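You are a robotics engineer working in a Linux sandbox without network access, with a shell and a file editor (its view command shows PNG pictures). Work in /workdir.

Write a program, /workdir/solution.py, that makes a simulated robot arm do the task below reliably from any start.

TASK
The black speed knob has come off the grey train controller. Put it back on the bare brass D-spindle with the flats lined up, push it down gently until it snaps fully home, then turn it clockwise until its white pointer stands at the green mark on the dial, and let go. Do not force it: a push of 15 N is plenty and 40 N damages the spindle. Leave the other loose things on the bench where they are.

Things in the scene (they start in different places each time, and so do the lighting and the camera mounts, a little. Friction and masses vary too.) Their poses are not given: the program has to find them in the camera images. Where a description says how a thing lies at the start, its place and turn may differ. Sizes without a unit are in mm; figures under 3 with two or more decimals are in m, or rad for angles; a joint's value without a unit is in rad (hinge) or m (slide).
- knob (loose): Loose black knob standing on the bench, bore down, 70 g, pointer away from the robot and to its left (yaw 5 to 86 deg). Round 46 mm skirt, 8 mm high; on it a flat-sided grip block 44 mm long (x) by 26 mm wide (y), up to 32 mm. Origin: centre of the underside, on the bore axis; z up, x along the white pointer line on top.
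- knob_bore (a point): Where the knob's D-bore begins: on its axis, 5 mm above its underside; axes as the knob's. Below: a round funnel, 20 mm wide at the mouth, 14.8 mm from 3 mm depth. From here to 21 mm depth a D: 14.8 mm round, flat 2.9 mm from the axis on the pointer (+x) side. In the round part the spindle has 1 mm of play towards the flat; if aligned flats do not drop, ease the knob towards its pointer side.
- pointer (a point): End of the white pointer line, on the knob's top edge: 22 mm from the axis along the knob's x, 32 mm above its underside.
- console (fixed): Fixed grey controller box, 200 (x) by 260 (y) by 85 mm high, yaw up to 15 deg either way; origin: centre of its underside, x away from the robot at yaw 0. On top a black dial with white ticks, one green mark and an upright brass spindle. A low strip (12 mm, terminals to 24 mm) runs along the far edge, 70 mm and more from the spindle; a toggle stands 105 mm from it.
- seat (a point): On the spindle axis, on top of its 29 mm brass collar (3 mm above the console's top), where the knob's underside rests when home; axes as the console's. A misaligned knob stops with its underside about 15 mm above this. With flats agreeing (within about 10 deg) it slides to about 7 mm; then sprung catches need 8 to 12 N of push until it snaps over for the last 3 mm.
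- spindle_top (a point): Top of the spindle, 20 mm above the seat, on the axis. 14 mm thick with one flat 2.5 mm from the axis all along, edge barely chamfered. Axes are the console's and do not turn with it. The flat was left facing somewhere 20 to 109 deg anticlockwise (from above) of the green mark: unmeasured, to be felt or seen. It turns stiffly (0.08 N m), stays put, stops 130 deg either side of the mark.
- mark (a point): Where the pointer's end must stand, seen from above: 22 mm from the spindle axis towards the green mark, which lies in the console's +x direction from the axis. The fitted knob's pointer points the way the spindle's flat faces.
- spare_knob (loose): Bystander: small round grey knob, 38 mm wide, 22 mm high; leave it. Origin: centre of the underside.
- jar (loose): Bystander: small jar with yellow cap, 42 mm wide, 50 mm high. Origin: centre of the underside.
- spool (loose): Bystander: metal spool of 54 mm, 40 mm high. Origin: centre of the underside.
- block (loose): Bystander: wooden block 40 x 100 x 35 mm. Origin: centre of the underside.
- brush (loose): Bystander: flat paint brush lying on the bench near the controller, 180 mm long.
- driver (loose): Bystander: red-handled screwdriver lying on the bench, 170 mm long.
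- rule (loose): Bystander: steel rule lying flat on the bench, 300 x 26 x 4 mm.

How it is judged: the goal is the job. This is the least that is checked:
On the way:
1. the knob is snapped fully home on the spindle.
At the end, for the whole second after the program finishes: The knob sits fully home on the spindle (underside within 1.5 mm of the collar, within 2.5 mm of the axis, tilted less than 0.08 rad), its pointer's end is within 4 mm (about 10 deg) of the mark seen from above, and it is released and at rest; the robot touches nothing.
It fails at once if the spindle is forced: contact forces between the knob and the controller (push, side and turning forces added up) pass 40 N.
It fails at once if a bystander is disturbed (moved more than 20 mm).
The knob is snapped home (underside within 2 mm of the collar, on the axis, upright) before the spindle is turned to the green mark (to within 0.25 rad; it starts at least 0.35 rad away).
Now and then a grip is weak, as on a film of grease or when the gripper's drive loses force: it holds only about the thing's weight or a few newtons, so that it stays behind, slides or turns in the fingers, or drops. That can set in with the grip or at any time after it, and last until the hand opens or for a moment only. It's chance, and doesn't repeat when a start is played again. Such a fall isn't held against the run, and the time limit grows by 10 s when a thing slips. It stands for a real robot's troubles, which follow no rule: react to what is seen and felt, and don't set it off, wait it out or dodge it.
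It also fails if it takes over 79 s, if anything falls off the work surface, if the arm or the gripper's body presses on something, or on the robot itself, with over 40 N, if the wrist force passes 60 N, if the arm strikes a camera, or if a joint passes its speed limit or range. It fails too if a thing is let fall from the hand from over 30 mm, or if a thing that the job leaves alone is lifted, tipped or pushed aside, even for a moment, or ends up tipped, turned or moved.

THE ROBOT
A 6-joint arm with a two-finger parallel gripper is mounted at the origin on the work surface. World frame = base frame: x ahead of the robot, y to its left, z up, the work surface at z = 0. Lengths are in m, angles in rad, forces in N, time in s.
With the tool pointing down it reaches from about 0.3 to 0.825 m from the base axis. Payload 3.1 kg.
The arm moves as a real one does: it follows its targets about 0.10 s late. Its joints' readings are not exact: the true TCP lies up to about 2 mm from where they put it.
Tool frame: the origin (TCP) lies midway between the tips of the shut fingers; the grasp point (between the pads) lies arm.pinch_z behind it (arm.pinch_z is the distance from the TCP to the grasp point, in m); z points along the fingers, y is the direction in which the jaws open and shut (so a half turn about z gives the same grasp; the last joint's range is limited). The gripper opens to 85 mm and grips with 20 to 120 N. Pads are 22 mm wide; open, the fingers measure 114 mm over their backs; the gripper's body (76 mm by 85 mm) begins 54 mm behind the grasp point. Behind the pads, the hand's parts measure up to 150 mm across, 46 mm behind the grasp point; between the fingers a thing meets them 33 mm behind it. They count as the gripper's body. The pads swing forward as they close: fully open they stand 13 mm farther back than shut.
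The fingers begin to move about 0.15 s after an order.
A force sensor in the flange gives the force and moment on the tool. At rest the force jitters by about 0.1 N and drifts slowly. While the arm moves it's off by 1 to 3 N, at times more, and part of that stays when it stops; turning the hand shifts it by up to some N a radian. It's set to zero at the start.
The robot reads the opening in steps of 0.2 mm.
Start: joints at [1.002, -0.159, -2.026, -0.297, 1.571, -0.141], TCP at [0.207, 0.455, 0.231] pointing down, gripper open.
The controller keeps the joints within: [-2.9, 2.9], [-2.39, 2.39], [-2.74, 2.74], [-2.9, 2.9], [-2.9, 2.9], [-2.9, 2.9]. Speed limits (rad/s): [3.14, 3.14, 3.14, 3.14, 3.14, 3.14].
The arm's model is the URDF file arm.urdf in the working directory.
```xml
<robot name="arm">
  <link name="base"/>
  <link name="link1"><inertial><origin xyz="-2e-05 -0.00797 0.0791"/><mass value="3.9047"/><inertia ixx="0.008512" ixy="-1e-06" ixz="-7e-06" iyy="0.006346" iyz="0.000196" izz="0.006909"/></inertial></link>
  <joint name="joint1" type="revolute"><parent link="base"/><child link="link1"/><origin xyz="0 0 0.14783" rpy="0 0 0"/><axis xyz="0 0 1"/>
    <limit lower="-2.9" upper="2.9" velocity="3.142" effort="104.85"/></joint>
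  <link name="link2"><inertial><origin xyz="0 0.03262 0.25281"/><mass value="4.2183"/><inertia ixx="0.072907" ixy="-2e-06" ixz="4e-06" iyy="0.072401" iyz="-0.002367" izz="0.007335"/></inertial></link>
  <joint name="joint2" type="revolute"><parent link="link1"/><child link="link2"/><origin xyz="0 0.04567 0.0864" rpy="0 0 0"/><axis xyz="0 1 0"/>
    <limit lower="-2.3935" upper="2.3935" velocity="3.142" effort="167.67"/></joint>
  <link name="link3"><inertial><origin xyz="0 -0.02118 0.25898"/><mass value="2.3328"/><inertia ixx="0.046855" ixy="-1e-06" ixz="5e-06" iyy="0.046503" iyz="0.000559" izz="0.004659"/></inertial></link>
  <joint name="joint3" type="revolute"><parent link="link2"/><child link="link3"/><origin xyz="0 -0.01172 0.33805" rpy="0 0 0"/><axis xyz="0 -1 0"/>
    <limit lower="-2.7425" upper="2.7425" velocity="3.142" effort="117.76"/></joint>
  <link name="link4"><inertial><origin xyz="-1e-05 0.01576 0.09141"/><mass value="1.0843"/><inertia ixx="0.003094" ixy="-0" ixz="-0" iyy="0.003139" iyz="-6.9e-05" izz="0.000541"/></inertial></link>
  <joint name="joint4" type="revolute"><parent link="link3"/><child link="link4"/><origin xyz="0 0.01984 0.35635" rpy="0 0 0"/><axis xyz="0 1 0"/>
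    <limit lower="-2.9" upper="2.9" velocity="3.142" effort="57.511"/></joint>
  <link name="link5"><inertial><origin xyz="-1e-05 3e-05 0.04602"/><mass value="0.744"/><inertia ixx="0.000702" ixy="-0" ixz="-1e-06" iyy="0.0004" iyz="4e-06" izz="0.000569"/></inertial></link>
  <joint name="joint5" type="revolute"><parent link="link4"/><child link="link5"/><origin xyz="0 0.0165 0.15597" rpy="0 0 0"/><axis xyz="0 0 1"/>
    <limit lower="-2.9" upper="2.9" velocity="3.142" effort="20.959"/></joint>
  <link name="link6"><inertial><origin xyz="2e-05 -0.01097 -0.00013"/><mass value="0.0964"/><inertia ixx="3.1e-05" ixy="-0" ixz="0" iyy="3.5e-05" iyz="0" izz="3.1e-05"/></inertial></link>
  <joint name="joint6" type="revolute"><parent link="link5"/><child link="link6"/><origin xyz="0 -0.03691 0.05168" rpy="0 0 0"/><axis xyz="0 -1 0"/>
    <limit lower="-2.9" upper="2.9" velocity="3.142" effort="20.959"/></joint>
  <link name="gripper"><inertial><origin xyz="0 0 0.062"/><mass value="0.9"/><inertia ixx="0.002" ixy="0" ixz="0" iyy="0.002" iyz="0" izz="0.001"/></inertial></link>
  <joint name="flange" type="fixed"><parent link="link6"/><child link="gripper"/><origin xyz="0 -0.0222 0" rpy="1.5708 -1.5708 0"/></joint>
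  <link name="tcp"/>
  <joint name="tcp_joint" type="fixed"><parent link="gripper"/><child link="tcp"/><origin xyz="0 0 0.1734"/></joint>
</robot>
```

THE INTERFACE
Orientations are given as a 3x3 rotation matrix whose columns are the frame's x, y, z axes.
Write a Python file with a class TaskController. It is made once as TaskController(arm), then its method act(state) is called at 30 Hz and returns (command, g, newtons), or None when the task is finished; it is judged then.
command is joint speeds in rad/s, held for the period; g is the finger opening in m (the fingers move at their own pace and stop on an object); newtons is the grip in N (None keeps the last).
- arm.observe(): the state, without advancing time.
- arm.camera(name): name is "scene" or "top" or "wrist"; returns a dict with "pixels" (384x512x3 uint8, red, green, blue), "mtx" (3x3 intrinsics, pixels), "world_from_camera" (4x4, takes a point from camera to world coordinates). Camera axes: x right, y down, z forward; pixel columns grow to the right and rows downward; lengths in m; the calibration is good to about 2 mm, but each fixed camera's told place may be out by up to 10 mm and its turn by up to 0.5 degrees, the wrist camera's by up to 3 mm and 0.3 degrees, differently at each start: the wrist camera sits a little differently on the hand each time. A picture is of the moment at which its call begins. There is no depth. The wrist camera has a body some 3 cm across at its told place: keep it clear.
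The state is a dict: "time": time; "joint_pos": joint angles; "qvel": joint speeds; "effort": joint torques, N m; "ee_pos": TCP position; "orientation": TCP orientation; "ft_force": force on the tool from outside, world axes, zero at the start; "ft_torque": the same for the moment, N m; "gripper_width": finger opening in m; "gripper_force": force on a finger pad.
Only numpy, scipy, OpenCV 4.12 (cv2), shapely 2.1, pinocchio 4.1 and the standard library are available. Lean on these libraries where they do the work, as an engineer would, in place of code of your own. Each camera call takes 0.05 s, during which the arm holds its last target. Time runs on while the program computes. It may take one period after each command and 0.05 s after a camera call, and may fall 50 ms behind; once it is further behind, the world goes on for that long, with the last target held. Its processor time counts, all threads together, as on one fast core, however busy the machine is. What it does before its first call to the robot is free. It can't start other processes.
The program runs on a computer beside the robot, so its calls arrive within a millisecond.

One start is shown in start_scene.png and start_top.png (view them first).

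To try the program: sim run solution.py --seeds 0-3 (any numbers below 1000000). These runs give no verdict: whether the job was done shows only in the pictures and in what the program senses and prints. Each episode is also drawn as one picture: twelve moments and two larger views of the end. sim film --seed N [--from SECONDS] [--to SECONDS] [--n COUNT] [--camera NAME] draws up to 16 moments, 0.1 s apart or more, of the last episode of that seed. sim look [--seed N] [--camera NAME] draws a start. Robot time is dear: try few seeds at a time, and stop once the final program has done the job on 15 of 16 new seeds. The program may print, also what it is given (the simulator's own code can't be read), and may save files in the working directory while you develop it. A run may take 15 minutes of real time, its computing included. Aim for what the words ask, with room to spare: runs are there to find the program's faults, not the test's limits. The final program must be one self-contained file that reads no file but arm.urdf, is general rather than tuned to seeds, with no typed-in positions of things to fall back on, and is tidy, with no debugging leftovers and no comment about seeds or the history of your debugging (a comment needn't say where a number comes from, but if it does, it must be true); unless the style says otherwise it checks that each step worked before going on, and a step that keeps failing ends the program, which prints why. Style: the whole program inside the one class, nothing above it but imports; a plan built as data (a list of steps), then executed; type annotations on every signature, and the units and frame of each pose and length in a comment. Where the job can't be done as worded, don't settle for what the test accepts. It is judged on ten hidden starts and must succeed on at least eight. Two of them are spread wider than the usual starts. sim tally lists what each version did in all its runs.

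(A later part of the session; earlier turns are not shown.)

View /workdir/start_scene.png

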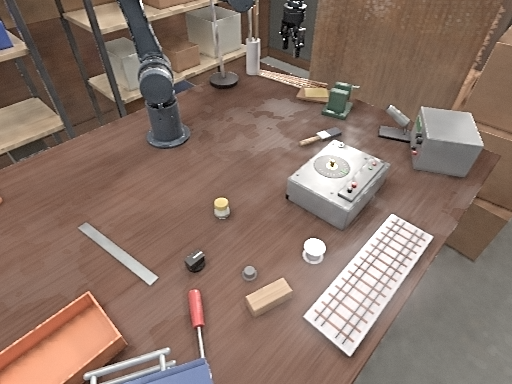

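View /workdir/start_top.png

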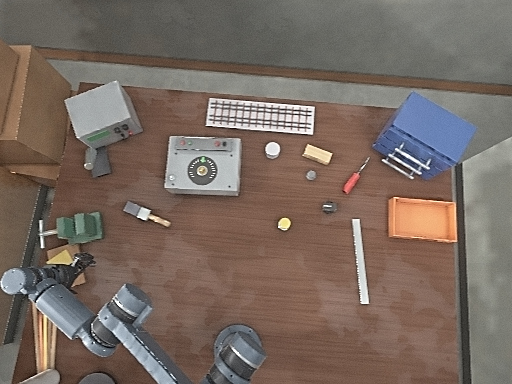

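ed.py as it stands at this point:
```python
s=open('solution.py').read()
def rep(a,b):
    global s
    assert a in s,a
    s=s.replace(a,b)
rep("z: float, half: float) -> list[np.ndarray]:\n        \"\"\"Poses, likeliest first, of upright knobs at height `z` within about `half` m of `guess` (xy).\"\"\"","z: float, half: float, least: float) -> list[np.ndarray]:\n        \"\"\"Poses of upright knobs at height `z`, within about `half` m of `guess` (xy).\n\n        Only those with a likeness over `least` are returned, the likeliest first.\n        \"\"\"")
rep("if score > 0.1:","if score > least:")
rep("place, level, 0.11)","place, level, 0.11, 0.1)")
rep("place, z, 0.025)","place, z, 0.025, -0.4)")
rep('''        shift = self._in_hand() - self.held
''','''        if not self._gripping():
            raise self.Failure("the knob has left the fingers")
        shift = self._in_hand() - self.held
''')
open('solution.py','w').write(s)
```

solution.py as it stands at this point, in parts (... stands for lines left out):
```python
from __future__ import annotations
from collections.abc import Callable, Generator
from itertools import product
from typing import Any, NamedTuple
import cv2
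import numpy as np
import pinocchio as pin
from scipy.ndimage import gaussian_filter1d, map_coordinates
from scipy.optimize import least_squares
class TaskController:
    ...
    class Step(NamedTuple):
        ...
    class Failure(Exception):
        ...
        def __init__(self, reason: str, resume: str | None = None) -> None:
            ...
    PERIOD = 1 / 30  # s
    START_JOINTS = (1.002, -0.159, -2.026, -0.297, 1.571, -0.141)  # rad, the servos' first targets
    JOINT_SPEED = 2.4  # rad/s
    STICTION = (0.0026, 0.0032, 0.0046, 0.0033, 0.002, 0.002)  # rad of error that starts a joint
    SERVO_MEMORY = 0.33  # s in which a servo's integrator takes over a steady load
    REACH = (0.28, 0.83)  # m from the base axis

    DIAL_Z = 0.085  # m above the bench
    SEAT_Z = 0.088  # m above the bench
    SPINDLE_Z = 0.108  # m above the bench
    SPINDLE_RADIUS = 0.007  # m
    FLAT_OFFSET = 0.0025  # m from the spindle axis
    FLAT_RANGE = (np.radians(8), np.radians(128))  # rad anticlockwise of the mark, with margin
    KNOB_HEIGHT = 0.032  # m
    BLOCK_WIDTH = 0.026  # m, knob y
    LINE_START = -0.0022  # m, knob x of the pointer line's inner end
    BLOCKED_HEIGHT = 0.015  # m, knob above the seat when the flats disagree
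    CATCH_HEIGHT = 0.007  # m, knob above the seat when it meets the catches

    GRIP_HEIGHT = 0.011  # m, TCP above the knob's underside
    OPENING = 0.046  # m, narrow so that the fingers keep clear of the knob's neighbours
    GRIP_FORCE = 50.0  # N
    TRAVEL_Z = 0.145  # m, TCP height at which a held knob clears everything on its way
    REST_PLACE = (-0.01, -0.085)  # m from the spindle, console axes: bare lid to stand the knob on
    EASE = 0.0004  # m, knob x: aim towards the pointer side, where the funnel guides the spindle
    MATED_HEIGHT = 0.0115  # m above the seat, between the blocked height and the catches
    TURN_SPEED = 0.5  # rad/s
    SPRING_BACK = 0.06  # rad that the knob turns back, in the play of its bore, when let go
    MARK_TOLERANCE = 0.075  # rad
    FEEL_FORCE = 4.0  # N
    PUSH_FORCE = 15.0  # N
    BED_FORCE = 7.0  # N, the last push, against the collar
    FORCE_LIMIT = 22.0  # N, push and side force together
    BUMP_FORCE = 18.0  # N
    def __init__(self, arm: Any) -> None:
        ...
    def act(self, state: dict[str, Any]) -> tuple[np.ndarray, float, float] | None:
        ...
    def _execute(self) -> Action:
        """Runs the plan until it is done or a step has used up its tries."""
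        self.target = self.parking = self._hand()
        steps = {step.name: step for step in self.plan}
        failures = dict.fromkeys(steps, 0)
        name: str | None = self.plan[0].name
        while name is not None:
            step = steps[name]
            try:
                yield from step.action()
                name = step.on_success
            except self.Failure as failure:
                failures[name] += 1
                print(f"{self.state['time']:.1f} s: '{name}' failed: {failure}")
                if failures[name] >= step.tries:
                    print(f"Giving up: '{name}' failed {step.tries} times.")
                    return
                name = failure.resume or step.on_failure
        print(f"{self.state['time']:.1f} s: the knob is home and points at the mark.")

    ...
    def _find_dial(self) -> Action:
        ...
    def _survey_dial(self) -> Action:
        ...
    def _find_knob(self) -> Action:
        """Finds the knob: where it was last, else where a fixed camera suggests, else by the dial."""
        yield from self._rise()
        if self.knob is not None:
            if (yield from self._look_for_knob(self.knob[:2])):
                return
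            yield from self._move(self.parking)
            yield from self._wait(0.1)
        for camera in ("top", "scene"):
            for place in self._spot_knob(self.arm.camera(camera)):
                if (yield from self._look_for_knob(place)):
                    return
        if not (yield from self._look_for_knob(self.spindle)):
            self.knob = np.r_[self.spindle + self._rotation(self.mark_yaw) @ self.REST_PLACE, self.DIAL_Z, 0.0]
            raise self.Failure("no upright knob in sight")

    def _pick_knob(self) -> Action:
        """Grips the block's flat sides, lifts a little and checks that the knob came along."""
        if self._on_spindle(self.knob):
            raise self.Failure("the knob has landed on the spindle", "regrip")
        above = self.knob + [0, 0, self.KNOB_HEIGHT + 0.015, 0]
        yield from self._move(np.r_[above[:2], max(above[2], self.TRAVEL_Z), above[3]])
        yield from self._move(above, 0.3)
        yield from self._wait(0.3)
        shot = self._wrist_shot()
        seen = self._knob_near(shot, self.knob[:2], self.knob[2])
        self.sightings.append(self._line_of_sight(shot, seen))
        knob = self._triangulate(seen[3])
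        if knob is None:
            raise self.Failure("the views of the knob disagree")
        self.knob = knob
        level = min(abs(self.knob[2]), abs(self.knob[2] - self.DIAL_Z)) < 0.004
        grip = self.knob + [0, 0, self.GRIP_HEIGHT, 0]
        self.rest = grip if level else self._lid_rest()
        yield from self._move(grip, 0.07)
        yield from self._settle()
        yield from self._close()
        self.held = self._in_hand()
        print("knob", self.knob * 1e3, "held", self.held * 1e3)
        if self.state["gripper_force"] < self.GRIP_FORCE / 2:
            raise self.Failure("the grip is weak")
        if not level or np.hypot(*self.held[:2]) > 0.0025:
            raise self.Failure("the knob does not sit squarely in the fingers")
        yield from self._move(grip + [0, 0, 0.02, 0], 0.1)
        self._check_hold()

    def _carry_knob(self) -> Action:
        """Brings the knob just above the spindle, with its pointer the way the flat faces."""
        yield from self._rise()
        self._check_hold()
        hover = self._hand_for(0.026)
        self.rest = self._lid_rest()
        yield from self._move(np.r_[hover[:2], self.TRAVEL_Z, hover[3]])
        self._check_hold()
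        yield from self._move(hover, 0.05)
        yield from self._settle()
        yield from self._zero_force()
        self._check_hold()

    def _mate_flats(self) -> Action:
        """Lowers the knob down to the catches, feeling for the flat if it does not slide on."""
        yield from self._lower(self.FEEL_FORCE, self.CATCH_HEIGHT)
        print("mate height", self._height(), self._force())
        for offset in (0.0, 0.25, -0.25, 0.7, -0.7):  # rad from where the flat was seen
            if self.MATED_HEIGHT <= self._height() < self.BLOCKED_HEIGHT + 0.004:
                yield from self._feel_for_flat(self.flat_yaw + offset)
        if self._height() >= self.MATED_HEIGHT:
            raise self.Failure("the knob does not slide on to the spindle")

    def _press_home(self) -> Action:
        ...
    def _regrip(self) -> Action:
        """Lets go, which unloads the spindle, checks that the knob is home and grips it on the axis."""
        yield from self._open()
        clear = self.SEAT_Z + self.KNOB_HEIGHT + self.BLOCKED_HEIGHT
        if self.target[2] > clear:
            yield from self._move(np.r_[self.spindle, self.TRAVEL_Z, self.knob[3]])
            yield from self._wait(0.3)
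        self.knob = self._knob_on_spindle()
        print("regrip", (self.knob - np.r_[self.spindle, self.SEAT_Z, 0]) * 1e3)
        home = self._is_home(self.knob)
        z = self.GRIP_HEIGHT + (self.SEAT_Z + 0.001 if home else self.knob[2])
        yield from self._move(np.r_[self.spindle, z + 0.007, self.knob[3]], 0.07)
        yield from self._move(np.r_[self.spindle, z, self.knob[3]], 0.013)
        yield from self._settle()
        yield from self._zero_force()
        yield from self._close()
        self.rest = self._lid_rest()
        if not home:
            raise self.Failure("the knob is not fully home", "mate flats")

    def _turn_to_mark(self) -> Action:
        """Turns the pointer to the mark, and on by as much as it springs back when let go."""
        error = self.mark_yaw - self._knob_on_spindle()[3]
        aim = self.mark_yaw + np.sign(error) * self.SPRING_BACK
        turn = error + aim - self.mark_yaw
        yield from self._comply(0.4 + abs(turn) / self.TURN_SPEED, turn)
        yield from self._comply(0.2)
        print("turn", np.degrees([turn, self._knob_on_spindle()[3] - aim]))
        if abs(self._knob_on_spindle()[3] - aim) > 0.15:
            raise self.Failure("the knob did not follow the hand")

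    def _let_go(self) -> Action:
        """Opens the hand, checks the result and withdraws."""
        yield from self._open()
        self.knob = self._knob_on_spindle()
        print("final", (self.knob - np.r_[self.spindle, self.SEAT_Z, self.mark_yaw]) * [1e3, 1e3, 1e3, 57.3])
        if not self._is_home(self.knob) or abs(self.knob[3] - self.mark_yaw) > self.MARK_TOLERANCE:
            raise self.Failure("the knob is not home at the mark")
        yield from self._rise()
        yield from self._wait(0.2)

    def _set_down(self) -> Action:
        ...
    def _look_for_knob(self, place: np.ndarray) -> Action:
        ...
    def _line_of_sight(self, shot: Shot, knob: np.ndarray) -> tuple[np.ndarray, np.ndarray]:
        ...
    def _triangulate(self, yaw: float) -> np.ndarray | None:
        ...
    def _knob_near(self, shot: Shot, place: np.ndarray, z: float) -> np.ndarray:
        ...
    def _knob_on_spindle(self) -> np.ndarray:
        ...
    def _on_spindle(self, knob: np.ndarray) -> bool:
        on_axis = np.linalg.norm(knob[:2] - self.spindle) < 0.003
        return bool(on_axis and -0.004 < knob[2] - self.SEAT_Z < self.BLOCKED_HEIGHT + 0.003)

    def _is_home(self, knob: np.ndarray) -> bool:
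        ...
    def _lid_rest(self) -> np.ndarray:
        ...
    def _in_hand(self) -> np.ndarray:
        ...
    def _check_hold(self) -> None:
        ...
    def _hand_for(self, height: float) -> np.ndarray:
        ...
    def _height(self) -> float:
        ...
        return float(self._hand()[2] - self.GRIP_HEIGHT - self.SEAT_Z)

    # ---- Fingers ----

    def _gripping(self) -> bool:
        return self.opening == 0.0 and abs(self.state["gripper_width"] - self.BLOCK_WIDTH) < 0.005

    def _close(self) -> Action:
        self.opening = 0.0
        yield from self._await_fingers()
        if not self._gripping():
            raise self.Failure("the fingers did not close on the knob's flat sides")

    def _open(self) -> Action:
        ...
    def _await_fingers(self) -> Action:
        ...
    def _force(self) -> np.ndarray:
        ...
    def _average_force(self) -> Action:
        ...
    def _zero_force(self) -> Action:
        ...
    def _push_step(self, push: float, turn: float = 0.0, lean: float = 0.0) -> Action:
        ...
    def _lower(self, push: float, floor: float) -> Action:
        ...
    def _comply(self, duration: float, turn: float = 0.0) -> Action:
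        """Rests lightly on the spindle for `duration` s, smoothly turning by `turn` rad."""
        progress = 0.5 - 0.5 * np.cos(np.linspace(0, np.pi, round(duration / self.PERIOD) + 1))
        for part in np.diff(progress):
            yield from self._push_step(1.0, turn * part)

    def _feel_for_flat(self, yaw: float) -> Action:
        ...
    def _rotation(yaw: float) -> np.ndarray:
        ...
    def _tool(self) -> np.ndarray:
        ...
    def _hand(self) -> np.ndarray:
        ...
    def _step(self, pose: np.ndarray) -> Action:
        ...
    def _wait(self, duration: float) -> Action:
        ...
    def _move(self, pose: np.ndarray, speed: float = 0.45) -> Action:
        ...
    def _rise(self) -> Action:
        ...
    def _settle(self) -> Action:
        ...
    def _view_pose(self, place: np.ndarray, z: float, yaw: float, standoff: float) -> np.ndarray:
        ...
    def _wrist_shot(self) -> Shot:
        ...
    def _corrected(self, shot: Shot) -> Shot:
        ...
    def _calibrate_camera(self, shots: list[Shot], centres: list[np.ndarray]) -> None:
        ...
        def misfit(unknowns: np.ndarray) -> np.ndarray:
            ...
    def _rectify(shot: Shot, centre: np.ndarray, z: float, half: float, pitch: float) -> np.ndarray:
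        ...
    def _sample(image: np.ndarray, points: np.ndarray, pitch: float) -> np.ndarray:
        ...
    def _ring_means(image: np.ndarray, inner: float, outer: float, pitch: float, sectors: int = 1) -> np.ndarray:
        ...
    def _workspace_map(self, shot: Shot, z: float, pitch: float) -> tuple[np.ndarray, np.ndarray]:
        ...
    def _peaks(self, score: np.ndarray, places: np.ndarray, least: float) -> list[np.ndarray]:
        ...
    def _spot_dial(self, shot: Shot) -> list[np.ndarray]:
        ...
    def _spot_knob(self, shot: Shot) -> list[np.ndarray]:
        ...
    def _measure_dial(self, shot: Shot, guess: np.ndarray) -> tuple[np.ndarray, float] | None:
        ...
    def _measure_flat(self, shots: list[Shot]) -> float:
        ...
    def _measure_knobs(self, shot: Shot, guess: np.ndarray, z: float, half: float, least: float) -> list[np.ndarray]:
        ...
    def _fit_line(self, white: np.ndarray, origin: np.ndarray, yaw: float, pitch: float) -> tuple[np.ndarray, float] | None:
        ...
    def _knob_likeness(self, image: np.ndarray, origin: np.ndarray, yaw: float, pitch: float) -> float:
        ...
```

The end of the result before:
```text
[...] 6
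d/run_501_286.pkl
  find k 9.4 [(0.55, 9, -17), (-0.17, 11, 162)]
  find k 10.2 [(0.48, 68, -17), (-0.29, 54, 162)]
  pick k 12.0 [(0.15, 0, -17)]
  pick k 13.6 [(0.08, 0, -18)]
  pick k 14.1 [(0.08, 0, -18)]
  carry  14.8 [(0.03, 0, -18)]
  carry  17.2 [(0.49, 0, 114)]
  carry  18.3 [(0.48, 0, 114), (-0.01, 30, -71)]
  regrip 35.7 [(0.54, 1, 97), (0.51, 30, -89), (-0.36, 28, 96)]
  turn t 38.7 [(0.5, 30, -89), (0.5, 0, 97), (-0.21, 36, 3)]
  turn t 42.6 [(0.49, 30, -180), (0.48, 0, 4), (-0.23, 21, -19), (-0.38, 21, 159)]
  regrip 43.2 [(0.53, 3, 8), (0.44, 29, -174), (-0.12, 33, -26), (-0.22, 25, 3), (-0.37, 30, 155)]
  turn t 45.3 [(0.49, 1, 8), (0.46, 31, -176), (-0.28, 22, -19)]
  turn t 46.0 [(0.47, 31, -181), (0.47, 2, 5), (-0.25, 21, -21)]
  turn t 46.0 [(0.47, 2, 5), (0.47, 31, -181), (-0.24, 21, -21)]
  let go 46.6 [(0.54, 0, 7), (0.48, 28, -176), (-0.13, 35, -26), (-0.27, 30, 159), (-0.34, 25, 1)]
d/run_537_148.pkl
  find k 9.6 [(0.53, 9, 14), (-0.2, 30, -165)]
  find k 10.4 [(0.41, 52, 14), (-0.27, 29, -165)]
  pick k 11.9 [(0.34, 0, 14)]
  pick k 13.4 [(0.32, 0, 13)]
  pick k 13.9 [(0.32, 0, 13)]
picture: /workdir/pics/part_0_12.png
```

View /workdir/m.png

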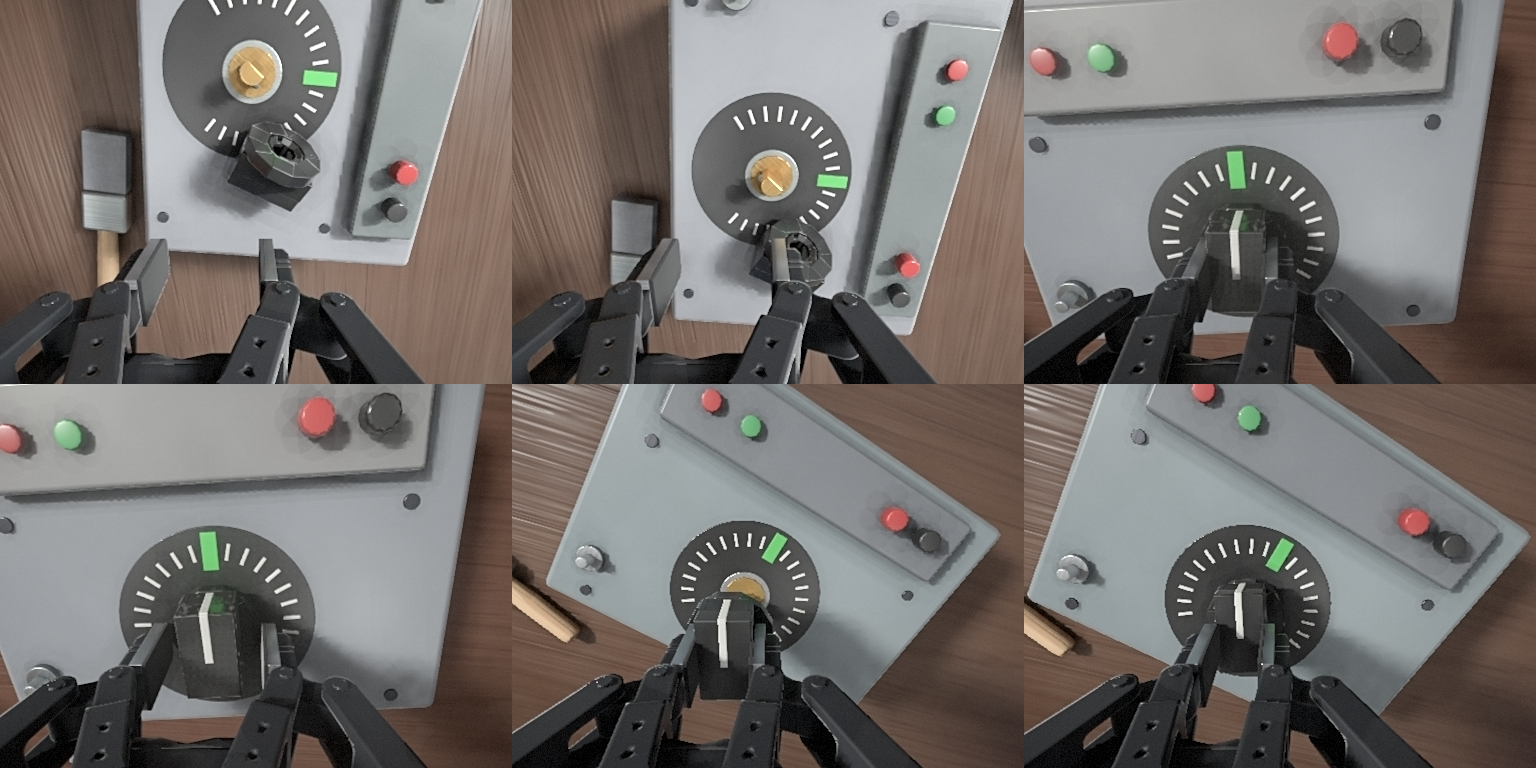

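```bash
cd /workdir; cat > ed.py <<'E'
import re
s=open('solution.py').read()
def rep(a,b):
    global s
    assert a in s,a
    s=s.replace(a,b)
s=re.sub(r'(?m)^ +print\("(knob|mate height|press height|regrip|turn|final|tri|hold|settle|calib)".*\n','',s)
s=re.sub(r'(?m)^ +self\.(scores|fs|ks) = .*\n','',s)
rep("-0.004 < knob[2] - self.SEAT_Z","-0.007 < knob[2] - self.SEAT_Z")
rep("        yield from self._rise()\n        if self.knob","        yield from self._open()\n        yield from self._rise()\n        if self.knob")
rep('''        if self.state["gripper_force"] < self.GRIP_FORCE / 2:
            raise self.Failure("the grip is weak")
''','''        self._check_grip_force()
''')
rep('''0.02, 0], 0.1)
        self._check_hold()
''','''0.02, 0], 0.1)
        self._check_hold()
        self._check_grip_force()
''')
rep('''    def _close(self)''','''    def _check_grip_force(self) -> None:
        if self.state["gripper_force"] < self.GRIP_FORCE / 2:
            raise self.Failure("the grip is weak")

    def _close(self)''')
rep('''        for offset in (0.0, 0.25, -0.25, 0.7, -0.7):  # rad from where the flat was seen
''','''        for offset in (0.0, -0.25, 0.25, -np.pi, np.pi):  # rad from where the flat was seen
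''')
rep("self._feel_for_flat(self.flat_yaw + offset)","self._feel_for_flat(np.clip(self.flat_yaw + offset, *flat_range))")
rep("        for offset in (0.0, -0.25","        flat_range = self.mark_yaw + np.array(self.FLAT_RANGE)\n        for offset in (0.0, -0.25")
rep("OPENING = 0.046","OPENING = 0.042")
rep("TURN_SPEED = 0.5  # rad/s","TURN_SPEED = 0.35  # rad/s")
rep("    SPINDLE_RADIUS = 0.007  # m\n","")
rep('''        error = self.mark_yaw - self._knob_on_spindle()[3]
        aim = self.mark_yaw + np.sign(error) * self.SPRING_BACK
        turn = error + aim - self.mark_yaw
''','''        yaw = self._knob_on_spindle()[3]
        aim = self.mark_yaw + np.sign(self.mark_yaw - yaw) * self.SPRING_BACK
        turn = aim - yaw
''')
rep('''            yield from self._push_step(1.0, turn * part)''','''            yield from self._push_step(np.clip(self._force()[2], -3.0, 2.0), turn * part)''')
rep('"""Rests lightly on the spindle for `duration` s, smoothly turning by `turn` rad."""','"""Smoothly turns by `turn` rad in `duration` s, giving way to all but a slight push or pull."""')
rep('''        print(f"{self.state['time']:.1f} s: the knob is home and points at the mark.")''','''        error = np.degrees(self.knob[3] - self.mark_yaw)
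        print(f"{self.state['time']:.1f} s: done; the knob is home, its pointer {error:+.1f} deg from the mark.")''')
open('solution.py','w').write(s)
E
python ed.py; cat solution.py; awk 'length>120' solution.py
```

```text
from __future__ import annotations

from collections.abc import Callable, Generator
from itertools import product
from typing import Any, NamedTuple

import cv2
import numpy as np
import pinocchio as pin
from scipy.ndimage import gaussian_filter1d, map_coordinates
from scipy.optimize import least_squares


class TaskController:
    """Fits the speed knob on its D-spindle and turns it to the green mark.

    Lengths are in m, angles in rad, forces in N and times in s. Everything is in the world
    frame unless a comment says otherwise. A pose is [x, y, z, yaw]: that of the hand is its TCP,
    pointing down, with the yaw of the tool's x axis; that of the knob is the centre of its
    underside, with the yaw of its pointer. Actions are generators that yield joint speeds.
    """

    Action = Generator[np.ndarray, None, Any]
    Shot = dict[str, np.ndarray]

    class Step(NamedTuple):
        name: str
        action: Callable[[], TaskController.Action]
        on_success: str | None  # the next step, or None when the job is done
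        on_failure: str
        tries: int

    class Failure(Exception):
        """A step's check failed; `resume` names a step that overrides the plan's choice."""

        def __init__(self, reason: str, resume: str | None = None) -> None:
            super().__init__(reason)
            self.resume = resume

    PERIOD = 1 / 30  # s
    START_JOINTS = (1.002, -0.159, -2.026, -0.297, 1.571, -0.141)  # rad, the servos' first targets
    JOINT_SPEED = 2.4  # rad/s
    STICTION = (0.0026, 0.0032, 0.0046, 0.0033, 0.002, 0.002)  # rad of error that starts a joint
    SERVO_MEMORY = 0.33  # s in which a servo's integrator takes over a steady load
    REACH = (0.28, 0.83)  # m from the base axis

    DIAL_Z = 0.085  # m above the bench
    SEAT_Z = 0.088  # m above the bench
    SPINDLE_Z = 0.108  # m above the bench
    FLAT_OFFSET = 0.0025  # m from the spindle axis
    FLAT_RANGE = (np.radians(8), np.radians(128))  # rad anticlockwise of the mark, with margin
    KNOB_HEIGHT = 0.032  # m
    BLOCK_WIDTH = 0.026  # m, knob y
    LINE_START = -0.0022  # m, knob x of the pointer line's inner end
    BLOCKED_HEIGHT = 0.015  # m, knob above the seat when the flats disagree
    CATCH_HEIGHT = 0.007  # m, knob above the seat when it meets the catches

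    GRIP_HEIGHT = 0.011  # m, TCP above the knob's underside
    OPENING = 0.042  # m, narrow so that the fingers keep clear of the knob's neighbours
    GRIP_FORCE = 50.0  # N
    TRAVEL_Z = 0.145  # m, TCP height at which a held knob clears everything on its way
    REST_PLACE = (-0.01, -0.085)  # m from the spindle, console axes: bare lid to stand the knob on
    EASE = 0.0004  # m, knob x: aim towards the pointer side, where the funnel guides the spindle
    MATED_HEIGHT = 0.0115  # m above the seat, between the blocked height and the catches
    TURN_SPEED = 0.35  # rad/s
    SPRING_BACK = 0.06  # rad that the knob turns back, in the play of its bore, when let go
    MARK_TOLERANCE = 0.075  # rad
    FEEL_FORCE = 4.0  # N
    PUSH_FORCE = 15.0  # N
    BED_FORCE = 7.0  # N, the last push, against the collar
    FORCE_LIMIT = 22.0  # N, push and side force together
    BUMP_FORCE = 18.0  # N

    def __init__(self, arm: Any) -> None:
        cv2.setNumThreads(1)
        self.model = pin.buildModelFromUrdf("arm.urdf")
        self.data = self.model.createData()
        self.tcp = self.model.getFrameId("tcp")
        self.arm = arm
        self.state: dict[str, Any] = {}
        self.joints = np.array(self.START_JOINTS)  # rad, solution for the hand pose last asked for
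        self.sent = self.joints.copy()  # rad, the servos' targets
        self.heading = np.zeros(6)  # -1 to 1, the way each joint last moved
        self.heading_learnt = np.zeros(6)  # the part of it that the integrators have taken over
        self.target = np.zeros(4)  # hand pose last asked for
        self.parking = np.zeros(4)  # hand pose that leaves the top camera a clear view
        self.opening = self.OPENING  # m
        self.camera_place = np.zeros(3)  # m, tool frame: the wrist camera's told place
        self.camera_fix = np.eye(4)  # the wrist camera's true pose in its told frame
        self.force_swing = np.zeros(2)  # N, tool x and y: sensor offset that turns with the hand
        self.force_zero = np.zeros(3)  # N
        self.spindle = np.zeros(2)  # m, xy of the axis
        self.mark_yaw = 0.0  # rad
        self.flat_yaw = 0.0  # rad
        self.knob: np.ndarray | None = None  # knob pose when last seen or held
        self.sightings: list[tuple[np.ndarray, np.ndarray]] = []  # see _line_of_sight
        self.held = np.zeros(4)  # knob pose in the hand: see _in_hand
        self.rest = np.zeros(4)  # hand pose at which a held knob can be stood down
        self.plan = [
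            self.Step("find dial", self._find_dial, "survey dial", "find dial", 3),
            self.Step("survey dial", self._survey_dial, "find knob", "find dial", 2),
            self.Step("find knob", self._find_knob, "pick knob", "find knob", 3),
            self.Step("pick knob", self._pick_knob, "carry knob", "set down", 4),
            self.Step("carry knob", self._carry_knob, "mate flats", "set down", 4),
            self.Step("mate flats", self._mate_flats, "press home", "set down", 3),
            self.Step("press home", self._press_home, "regrip", "regrip", 3),
            self.Step("regrip", self._regrip, "turn to mark", "find knob", 4),
            self.Step("turn to mark", self._turn_to_mark, "let go", "regrip", 4),
            self.Step("let go", self._let_go, None, "regrip", 4),
            self.Step("set down", self._set_down, "find knob", "set down", 2),  # only after a failure
        ]
        self.program = self._execute()

    def act(self, state: dict[str, Any]) -> tuple[np.ndarray, float, float] | None:
        self.state = state
        speeds = next(self.program, None)
        return None if speeds is None else (speeds, self.opening, self.GRIP_FORCE)

    def _execute(self) -> Action:
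        """Runs the plan until it is done or a step has used up its tries."""
        self.target = self.parking = self._hand()
        steps = {step.name: step for step in self.plan}
        failures = dict.fromkeys(steps, 0)
        name: str | None = self.plan[0].name
        while name is not None:
            step = steps[name]
            try:
                yield from step.action()
                name = step.on_success
            except self.Failure as failure:
                failures[name] += 1
                print(f"{self.state['time']:.1f} s: '{name}' failed: {failure}")
                if failures[name] >= step.tries:
                    print(f"Giving up: '{name}' failed {step.tries} times.")
                    return
                name = failure.resume or step.on_failure
        error = np.degrees(self.knob[3] - self.mark_yaw)
        print(f"{self.state['time']:.1f} s: done; the knob is home, its pointer {error:+.1f} deg from the mark.")

    # ---- Steps ----

    def _find_dial(self) -> Action:
        """Finds the dial roughly, in the top camera."""
        yield from self._wait(self.PERIOD)
        places = self._spot_dial(self.arm.camera("top"))
        if not places:
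            raise self.Failure("the top camera shows no dial")
        self.spindle = places[0]

    def _survey_dial(self) -> Action:
        """Measures the spindle, the mark and the flat from several hand yaws.

        The same views calibrate the wrist camera's place and the force sensor's offset.
        """
        told = np.linalg.inv(self._tool()) @ self.arm.camera("wrist")["world_from_camera"]
        self.camera_place, self.camera_fix = told[:3, 3], np.eye(4)
        views = [  # hand yaw, camera standoff (m), TCP height over the dial (m)
            (1.2, 0.02, 0.11), (1.9, 0.055, 0.045), (1.0, 0.055, 0.045), (0.1, 0.055, 0.045), (0.1, 0.01, 0.045),
        ]
        shots, centres, marks, turns, forces = [], [], [], [], []
        for yaw, standoff, height in views:
            yield from self._move(self._view_pose(self.spindle, self.DIAL_Z + height, yaw, standoff))
            yield from self._wait(0.2)
            forces.append((yield from self._average_force())[:2])
            turns.append(np.c_[np.eye(2), self._tool()[:2, :2]])
            shot = self._wrist_shot()
            dial = self._measure_dial(shot, self.spindle)
            if dial is not None:
                self.spindle = dial[0]
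                shots.append(shot)
                centres.append(dial[0])
                marks.append(dial[1])
        if len(shots) < 3:
            raise self.Failure("the wrist camera cannot make out the dial", "find dial")
        self._calibrate_camera(shots, centres)
        self.force_swing = np.linalg.lstsq(np.vstack(turns), np.concatenate(forces), rcond=None)[0][2:]
        self.mark_yaw = float(np.median(marks))
        self.flat_yaw = self._measure_flat([self._corrected(shot) for shot in shots])

    def _find_knob(self) -> Action:
        """Finds the knob: where it was last, else where a fixed camera suggests, else by the dial."""
        yield from self._open()
        yield from self._rise()
        if self.knob is not None:
            if (yield from self._look_for_knob(self.knob[:2])):
                return
            yield from self._move(self.parking)
            yield from self._wait(0.1)
        for camera in ("top", "scene"):
            for place in self._spot_knob(self.arm.camera(camera)):
                if (yield from self._look_for_knob(place)):
                    return
        if not (yield from self._look_for_knob(self.spindle)):
            self.knob = np.r_[self.spindle + self._rotation(self.mark_yaw) @ self.REST_PLACE, self.DIAL_Z, 0.0]
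            raise self.Failure("no upright knob in sight")

    def _pick_knob(self) -> Action:
        """Grips the block's flat sides, lifts a little and checks that the knob came along."""
        if self._on_spindle(self.knob):
            raise self.Failure("the knob has landed on the spindle", "regrip")
        above = self.knob + [0, 0, self.KNOB_HEIGHT + 0.015, 0]
        yield from self._move(np.r_[above[:2], max(above[2], self.TRAVEL_Z), above[3]])
        yield from self._move(above, 0.3)
        yield from self._wait(0.3)
        shot = self._wrist_shot()
        seen = self._knob_near(shot, self.knob[:2], self.knob[2])
        self.sightings.append(self._line_of_sight(shot, seen))
        knob = self._triangulate(seen[3])
        if knob is None:
            raise self.Failure("the views of the knob disagree")
        self.knob = knob
        level = min(abs(self.knob[2]), abs(self.knob[2] - self.DIAL_Z)) < 0.004
        grip = self.knob + [0, 0, self.GRIP_HEIGHT, 0]
        self.rest = grip if level else self._lid_rest()
        yield from self._move(grip, 0.07)
        yield from self._settle()
        yield from self._close()
        self.held = self._in_hand()
        self._check_grip_force()
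        if not level or np.hypot(*self.held[:2]) > 0.0025:
            raise self.Failure("the knob does not sit squarely in the fingers")
        yield from self._move(grip + [0, 0, 0.02, 0], 0.1)
        self._check_hold()
        self._check_grip_force()

    def _carry_knob(self) -> Action:
        """Brings the knob just above the spindle, with its pointer the way the flat faces."""
        yield from self._rise()
        self._check_hold()
        hover = self._hand_for(0.026)
        self.rest = self._lid_rest()
        yield from self._move(np.r_[hover[:2], self.TRAVEL_Z, hover[3]])
        self._check_hold()
        yield from self._move(hover, 0.05)
        yield from self._settle()
        yield from self._zero_force()
        self._check_hold()

    def _mate_flats(self) -> Action:
        """Lowers the knob down to the catches, feeling for the flat if it does not slide on."""
        yield from self._lower(self.FEEL_FORCE, self.CATCH_HEIGHT)
        flat_range = self.mark_yaw + np.array(self.FLAT_RANGE)
        for offset in (0.0, -0.25, 0.25, -np.pi, np.pi):  # rad from where the flat was seen
            if self.MATED_HEIGHT <= self._height() < self.BLOCKED_HEIGHT + 0.004:
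                yield from self._feel_for_flat(np.clip(self.flat_yaw + offset, *flat_range))
        if self._height() >= self.MATED_HEIGHT:
            raise self.Failure("the knob does not slide on to the spindle")

    def _press_home(self) -> Action:
        """Pushes the knob over the catches and beds it on the collar."""
        yield from self._lower(self.PUSH_FORCE, 0.0015)
        yield from self._lower(self.BED_FORCE, -0.007)
        yield from self._comply(0.3)
        if self._height() > 0.003:
            raise self.Failure("the knob did not go over the catches")

    def _regrip(self) -> Action:
        """Lets go, which unloads the spindle, checks that the knob is home and grips it on the axis."""
        yield from self._open()
        clear = self.SEAT_Z + self.KNOB_HEIGHT + self.BLOCKED_HEIGHT
        if self.target[2] > clear:
            yield from self._move(np.r_[self.spindle, self.TRAVEL_Z, self.knob[3]])
            yield from self._wait(0.3)
        self.knob = self._knob_on_spindle()
        home = self._is_home(self.knob)
        z = self.GRIP_HEIGHT + (self.SEAT_Z + 0.001 if home else self.knob[2])
        yield from self._move(np.r_[self.spindle, z + 0.007, self.knob[3]], 0.07)
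        yield from self._move(np.r_[self.spindle, z, self.knob[3]], 0.013)
        yield from self._settle()
        yield from self._zero_force()
        yield from self._close()
        self.rest = self._lid_rest()
        if not home:
            raise self.Failure("the knob is not fully home", "mate flats")

    def _turn_to_mark(self) -> Action:
        """Turns the pointer to the mark, and on by as much as it springs back when let go."""
        yaw = self._knob_on_spindle()[3]
        aim = self.mark_yaw + np.sign(self.mark_yaw - yaw) * self.SPRING_BACK
        turn = aim - yaw
        yield from self._comply(0.4 + abs(turn) / self.TURN_SPEED, turn)
        yield from self._comply(0.2)
        if abs(self._knob_on_spindle()[3] - aim) > 0.15:
            raise self.Failure("the knob did not follow the hand")

    def _let_go(self) -> Action:
        """Opens the hand, checks the result and withdraws."""
        yield from self._open()
        self.knob = self._knob_on_spindle()
        if not self._is_home(self.knob) or abs(self.knob[3] - self.mark_yaw) > self.MARK_TOLERANCE:
            raise self.Failure("the knob is not home at the mark")
        yield from self._rise()
        yield from self._wait(0.2)

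    def _set_down(self) -> Action:
        """Stands a knob that is still in the fingers down, feeling for the surface, and lets go."""
        if self._gripping():
            if np.linalg.norm((self.rest - self.target)[:2]) > 0.002:
                yield from self._rise()
                yield from self._move(np.r_[self.rest[:2], self.TRAVEL_Z, self.rest[3]])
< truncated lines 301-502 >
...ata, joints, self.tcp, pin.LOCAL_WORLD_ALIGNED)
            tool = pin.updateFramePlacement(self.model, self.data, self.tcp)
            error = np.r_[pose[:3] - tool.translation, pin.log3(rotation @ tool.rotation.T)]
            joints += np.linalg.solve(jacobian, error)
        joints = np.clip(joints, self.model.lowerPositionLimit + 0.05, self.model.upperPositionLimit - 0.05)
        self.heading = np.clip(self.heading + (joints - self.joints) / 0.0002, -1.0, 1.0)
        kick = np.multiply(self.STICTION, self.heading - self.heading_learnt)
        self.heading_learnt += (self.heading - self.heading_learnt) * self.PERIOD / self.SERVO_MEMORY
        speeds = (joints + kick - self.sent) / self.PERIOD
        speeds /= max(1.0, np.abs(speeds).max() / self.JOINT_SPEED)
        self.target, self.joints, self.sent = pose, joints, self.sent + speeds * self.PERIOD
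        yield speeds

    def _wait(self, duration: float) -> Action:
        for _ in range(round(duration / self.PERIOD)):
            yield from self._step(self.target)

    def _move(self, pose: np.ndarray, speed: float = 0.45) -> Action:
        """Minimum-jerk straight move to a hand pose, at up to `speed` m/s; backs off from a bump."""
        start, force = self.target, self._force()
        length, turn = np.linalg.norm((pose - start)[:3]), abs(pose[3] - start[3])
        duration = max(1.875 * length / speed, np.sqrt(4.0 * length), turn, 0.2)
        for u in np.linspace(0, 1, int(duration / self.PERIOD) + 2)[1:]:
            yield from self._step(start + (pose - start) * u**3 * (10 - 15 * u + 6 * u * u))
            if np.linalg.norm(self._force() - force) > self.BUMP_FORCE:
                self.target = self._hand() - 0.004 * (pose - start) / max(length, 0.004)
                yield from self._wait(0.3)
                raise self.Failure("the hand bumped into something")

    def _rise(self) -> Action:
        if self.target[2] < self.TRAVEL_Z:
            yield from self._move(np.r_[self.target[:2], self.TRAVEL_Z, self.target[3]])

    def _settle(self) -> Action:
        """Waits, for a while at most, until the readings agree with the hand pose asked for."""
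        for _ in range(30):
            yield from self._step(self.target)
            error = self.target - self._hand()
            if np.linalg.norm(error[:2]) < 0.0005 and abs(error[2]) < 0.0012:
                break

    # ---- Vision ----

    def _view_pose(self, place: np.ndarray, z: float, yaw: float, standoff: float) -> np.ndarray:
        """Hand pose at height `z` with the wrist camera over `place` (xy) + `standoff` m along tool x."""
        offset = np.array([standoff - self.camera_place[0], self.camera_place[1]])
        return np.r_[place + self._rotation(yaw) @ offset, z, yaw]

    def _wrist_shot(self) -> Shot:
        return self._corrected(self.arm.camera("wrist"))

    def _corrected(self, shot: Shot) -> Shot:
        return dict(shot, world_from_camera=shot["world_from_camera"] @ self.camera_fix)

    def _calibrate_camera(self, shots: list[Shot], centres: list[np.ndarray]) -> None:
        """Finds the spindle and the camera fix with which all views agree on the dial's centre (xy)."""
        poses = [shot["world_from_camera"] for shot in shots]
        rays = [np.linalg.solve(pose, [*centre, self.DIAL_Z, 1.0])[:3] for pose, centre in zip(poses, centres)]

        def misfit(unknowns: np.ndarray) -> np.ndarray:
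            errors = []
            for pose, ray in zip(poses, rays):
                true = pose @ pin.exp6(unknowns[2:]).homogeneous
                sight = true[:3, :3] @ ray
                errors.append(true[:2, 3] + sight[:2] * (self.DIAL_Z - true[2, 3]) / sight[2] - unknowns[:2])
            return np.r_[np.concatenate(errors) / 0.0001, unknowns[2:5] / 0.002, unknowns[5:] / 0.003]

        fit = least_squares(misfit, np.r_[centres[-1], np.zeros(6)], x_scale=0.001)
        if np.abs(fit.fun).max() > 8:
            raise self.Failure("the views of the dial disagree")
        self.spindle, self.camera_fix = fit.x[:2], pin.exp6(fit.x[2:]).homogeneous

    @staticmethod
    def _rectify(shot: Shot, centre: np.ndarray, z: float, half: float, pitch: float) -> np.ndarray:
        """Map of the plane at height `z`, `half` m to each side of `centre` (xy), `pitch` m a pixel.

        Columns run along world x and rows along world y.
        """
        n = round(half / pitch)
        plane = np.array([[pitch, 0, centre[0] - n * pitch], [0, pitch, centre[1] - n * pitch], [0, 0, z], [0, 0, 1]])
        homography = shot["mtx"] @ np.linalg.inv(shot["world_from_camera"])[:3] @ plane
        flags = cv2.INTER_LINEAR | cv2.WARP_INVERSE_MAP
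        return cv2.warpPerspective(shot["pixels"].astype(np.float32), homography, (2 * n + 1, 2 * n + 1), flags=flags)

    @staticmethod
    def _sample(image: np.ndarray, points: np.ndarray, pitch: float) -> np.ndarray:
        """A map's values at `points` (..., xy), in m from its centre."""
        pixels = points / pitch + image.shape[0] // 2
        return map_coordinates(image, [pixels[..., 1], pixels[..., 0]], order=1, mode="nearest")

    @staticmethod
    def _ring_means(image: np.ndarray, inner: float, outer: float, pitch: float, sectors: int = 1) -> np.ndarray:
        """For every pixel of a map, the mean over each sector of a ring (radii in m) around it."""
        n = int(outer / pitch) + 1
        y, x = np.mgrid[-n : n + 1, -n : n + 1] * pitch
        ring = (np.hypot(x, y) >= inner) & (np.hypot(x, y) <= outer)
        sector = (np.arctan2(y, x) / (2 * np.pi) % 1 * sectors).astype(int)
        kernels = [(ring & (sector == k)).astype(np.float32) for k in range(sectors)]
        return np.array([cv2.filter2D(image, -1, kernel / kernel.sum()) for kernel in kernels])

    def _workspace_map(self, shot: Shot, z: float, pitch: float) -> tuple[np.ndarray, np.ndarray]:
        """Log-colour map of the plane at height `z` ahead of the robot, and each pixel's xy."""
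        centre = np.array([self.REACH[1] / 2, 0.0])
        image = self._rectify(shot, centre, z, 0.5, pitch)
        rows, columns = np.indices(image.shape[:2]) - image.shape[0] // 2
        return np.log(image + 10), centre + np.dstack([columns, rows]) * pitch

    def _peaks(self, score: np.ndarray, places: np.ndarray, least: float) -> list[np.ndarray]:
        """Up to two separate places (xy) within reach that score over `least`, best first."""
        radius = np.linalg.norm(places, axis=2)
        score = np.where((radius > self.REACH[0]) & (radius < self.REACH[1]) & (places[..., 0] > 0), score, -np.inf)
        found: list[np.ndarray] = []
        while len(found) < 2 and score.max() > least:
            found.append(places.reshape(-1, 2)[score.argmax()])
            score[np.linalg.norm(places - found[-1], axis=2) < 0.05] = -np.inf
        return found

    def _spot_dial(self, shot: Shot) -> list[np.ndarray]:
        """Places (xy) of dark discs with a brass centre and a light surround."""
        pitch = 0.004
        colour, places = self._workspace_map(shot, self.DIAL_Z, pitch)
        light, warm = colour.mean(axis=2), colour[..., 0] - colour[..., 2]
        surround = self._ring_means(light, 0.058, 0.068, pitch, 6).min(axis=0)
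        dark = surround - self._ring_means(light, 0.02, 0.036, pitch)[0]
        brass = self._ring_means(warm, 0, 0.012, pitch)[0] - self._ring_means(warm, 0.02, 0.036, pitch)[0]
        return self._peaks(np.minimum(dark, 2 * brass), places, 0.1)

    def _spot_knob(self, shot: Shot) -> list[np.ndarray]:
        """Places (xy) of knob-sized, dark, colourless patches with bench wood all round them."""
        pitch = 0.004
        colour, places = self._workspace_map(shot, self.KNOB_HEIGHT / 2, pitch)
        red, warm = colour[..., 0], colour[..., 0] - colour[..., 1]
        unlined = cv2.morphologyEx(red, cv2.MORPH_OPEN, np.ones((3, 3)))
        red_round = np.sort(self._ring_means(red, 0.03, 0.042, pitch, 8), axis=0)
        warm_round = np.sort(self._ring_means(warm, 0.03, 0.042, pitch, 8), axis=0)
        dark = red_round[2] - self._ring_means(unlined, 0, 0.019, pitch)[0]
        grey = warm_round[1] - 1.5 * np.abs(self._ring_means(warm, 0, 0.015, pitch)[0])
        clutter = np.maximum(red_round[6] - red_round[2] - 0.25, 0)
        return self._peaks(np.minimum(dark, 3 * grey) - clutter, places, 0.1)

    def _measure_dial(self, shot: Shot, guess: np.ndarray) -> tuple[np.ndarray, float] | None:
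        """Centre (xy) of the dial near `guess`, from its rim, and the yaw of its green mark."""
        pitch = 0.001
        image = self._rectify(shot, guess, self.DIAL_Z, 0.045, pitch)
        brass = np.minimum(image[..., 0], image[..., 1]) - image[..., 2]
        peak = cv2.minMaxLoc(self._ring_means(brass, 0, 0.014, pitch)[0])[3]
        centre = guess + (np.array(peak) - image.shape[0] // 2) * pitch

        pitch = 0.0005
        image = self._rectify(shot, centre, self.DIAL_Z, 0.066, pitch)
        angles, radii = np.linspace(0, 2 * np.pi, 120, endpoint=False), np.arange(0.047, 0.061, 0.0001)
        rays = np.c_[np.cos(angles), np.sin(angles)]
        profiles = self._sample(image.mean(axis=2), rays[:, None] * radii[:, None], pitch)
        edge = radii[gaussian_filter1d(profiles, 6, order=1).argmax(axis=1)]
        rim = rays * edge[:, None]
        fit = least_squares(
            lambda circle: np.linalg.norm(rim - circle[:2], axis=1) - circle[2],
            [0.0, 0.0, np.median(edge)], loss="cauchy", f_scale=0.0003,
        )
        rows, columns = np.nonzero(image[..., 1] - np.maximum(image[..., 0], image[..., 2]) > 20)
        green = (np.c_[columns, rows] - image.shape[0] // 2) * pitch - fit.x[:2]
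        green = green[np.linalg.norm(green, axis=1) < fit.x[2]]
        if np.mean(np.abs(fit.fun) < 0.0005) < 0.6 or len(green) * pitch**2 < 50e-6:
            return None
        return centre + fit.x[:2], float(np.arctan2(green[:, 1].mean(), green[:, 0].mean()))

    def _measure_flat(self, shots: list[Shot]) -> float:
        """Yaw that the flat faces: where the spindle's top shows a straight edge in all views."""
        pitch = 0.0002
        yaws = self.mark_yaw + np.arange(*self.FLAT_RANGE, np.radians(1))
        across, along = np.meshgrid(self.FLAT_OFFSET + np.linspace(-0.0012, 0.0012, 13), np.linspace(-0.0055, 0.0055, 23))
        strips = np.array([np.dstack([across, along]) @ self._rotation(yaw).T for yaw in yaws])
        score = np.zeros(len(yaws))
        for shot in shots:
            image = self._rectify(shot, self.spindle, self.SPINDLE_Z, 0.01, pitch)
            values = self._sample(np.log(image[..., 1] + 10), strips, pitch)
            slope = np.diff(values, axis=2).mean(axis=1)
            score += np.sqrt(np.mean(slope**2, axis=1))
        return float(yaws[gaussian_filter1d(score, 2).argmax()])

    def _measure_knobs(self, shot: Shot, guess: np.ndarray, z: float, half: float, least: float) -> list[np.ndarray]:
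        """Poses of upright knobs at height `z`, within about `half` m of `guess` (xy).

        Only those with a likeness over `least` are returned, the likeliest first.
        """
        pitch = 0.0005
        image = self._rectify(shot, guess, z + self.KNOB_HEIGHT, half + 0.012, pitch)
        white = image.min(axis=2)
        ground = cv2.morphologyEx(white, cv2.MORPH_OPEN, np.ones((15, 15)))
        stripes = cv2.morphologyEx((white > 1.3 * ground + 15).astype(np.uint8), cv2.MORPH_OPEN, np.ones((4, 4)))
        count, labels, stats, _ = cv2.connectedComponentsWithStats(stripes)
        found = []
        for label in range(1, count):
            if not 50e-6 < stats[label, cv2.CC_STAT_AREA] * pitch**2 < 300e-6:
                continue
            points = (np.argwhere(labels == label)[:, ::-1] - white.shape[0] // 2) * pitch
            axis = cv2.fitLine(points.astype(np.float32), cv2.DIST_HUBER, 0.002, 1e-4, 0.01).ravel()[:2]
            for direction in (axis, -axis):
                end = points[np.argsort(points @ direction)[:20]].mean(axis=0)
                yaw = float(np.arctan2(direction[1], direction[0]))
                line = self._fit_line(white, end - self.LINE_START * direction, yaw, pitch)
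                score = -1.0 if line is None else self._knob_likeness(image, *line, pitch)
                if score > least:
                    found.append((score, np.r_[guess + line[0], z, line[1]]))
        return [knob for _, knob in sorted(found, key=lambda item: -item[0])]

    def _fit_line(self, white: np.ndarray, origin: np.ndarray, yaw: float, pitch: float) -> tuple[np.ndarray, float] | None:
        """Refines the knob's axis (xy, m from the map's centre) and yaw on its pointer line."""
        xs, ys = np.arange(-0.008, 0.017, 0.00025), np.linspace(-0.005, 0.005, 41)  # m, knob frame
        grid = np.dstack(np.meshgrid(xs, ys))
        body = xs > 0.001
        for _ in range(3):
            patch = self._sample(white, origin + grid @ self._rotation(yaw).T, pitch)
            half_bright = np.mean(np.percentile(patch[:, body], [20, 85]))
            weights = np.maximum(patch[:, body] - half_bright, 0)
            lit = weights.sum(axis=0) > 0
            if lit.mean() < 0.8:
                return None
            slope, offset = np.polyfit(xs[body][lit], ys @ weights[:, lit] / weights[:, lit].sum(axis=0), 1)
            spine = patch[np.abs(ys - offset).argmin()]
            start = xs[gaussian_filter1d(spine, 2, order=1)[xs < 0.004].argmax()]
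            origin = origin + self._rotation(yaw) @ [start - self.LINE_START, offset]
            yaw += float(np.arctan(slope))
        return origin, yaw

    def _knob_likeness(self, image: np.ndarray, origin: np.ndarray, yaw: float, pitch: float) -> float:
        """Log contrast of the pointer line against the block's top, less that top's colour and mottle."""
        block = np.dstack(np.meshgrid(np.linspace(-0.018, 0.018, 37), np.linspace(-0.009, 0.009, 19))).reshape(-1, 2)
        block = block[(np.abs(block[:, 1]) > 0.0045) | (block[:, 0] < -0.005)]  # m, knob frame
        line = np.c_[np.linspace(0, 0.018, 10), np.zeros(10)]  # m, knob frame
        points = origin + np.r_[line, block] @ self._rotation(yaw).T
        values = np.log(20 + np.array([self._sample(image[..., c], points, pitch) for c in range(3)]))
        bright, top = values[:, : len(line)], values[:, len(line) :]
        contrast = min(np.percentile(bright.min(axis=0), 20) - np.percentile(top.max(axis=0), 80), 0.7)
        shading = np.c_[np.ones(len(block)), block]
        mottle = np.std(top[1] - shading @ np.linalg.lstsq(shading, top[1], rcond=None)[0])
        return float(contrast - 2 * np.percentile(np.abs(top[0] - top[2]), 80) - 2 * mottle)
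        across, along = np.meshgrid(self.FLAT_OFFSET + np.linspace(-0.0012, 0.0012, 13), np.linspace(-0.0055, 0.0055, 23))
    def _fit_line(self, white: np.ndarray, origin: np.ndarray, yaw: float, pitch: float) -> tuple[np.ndarray, float] | None:
```

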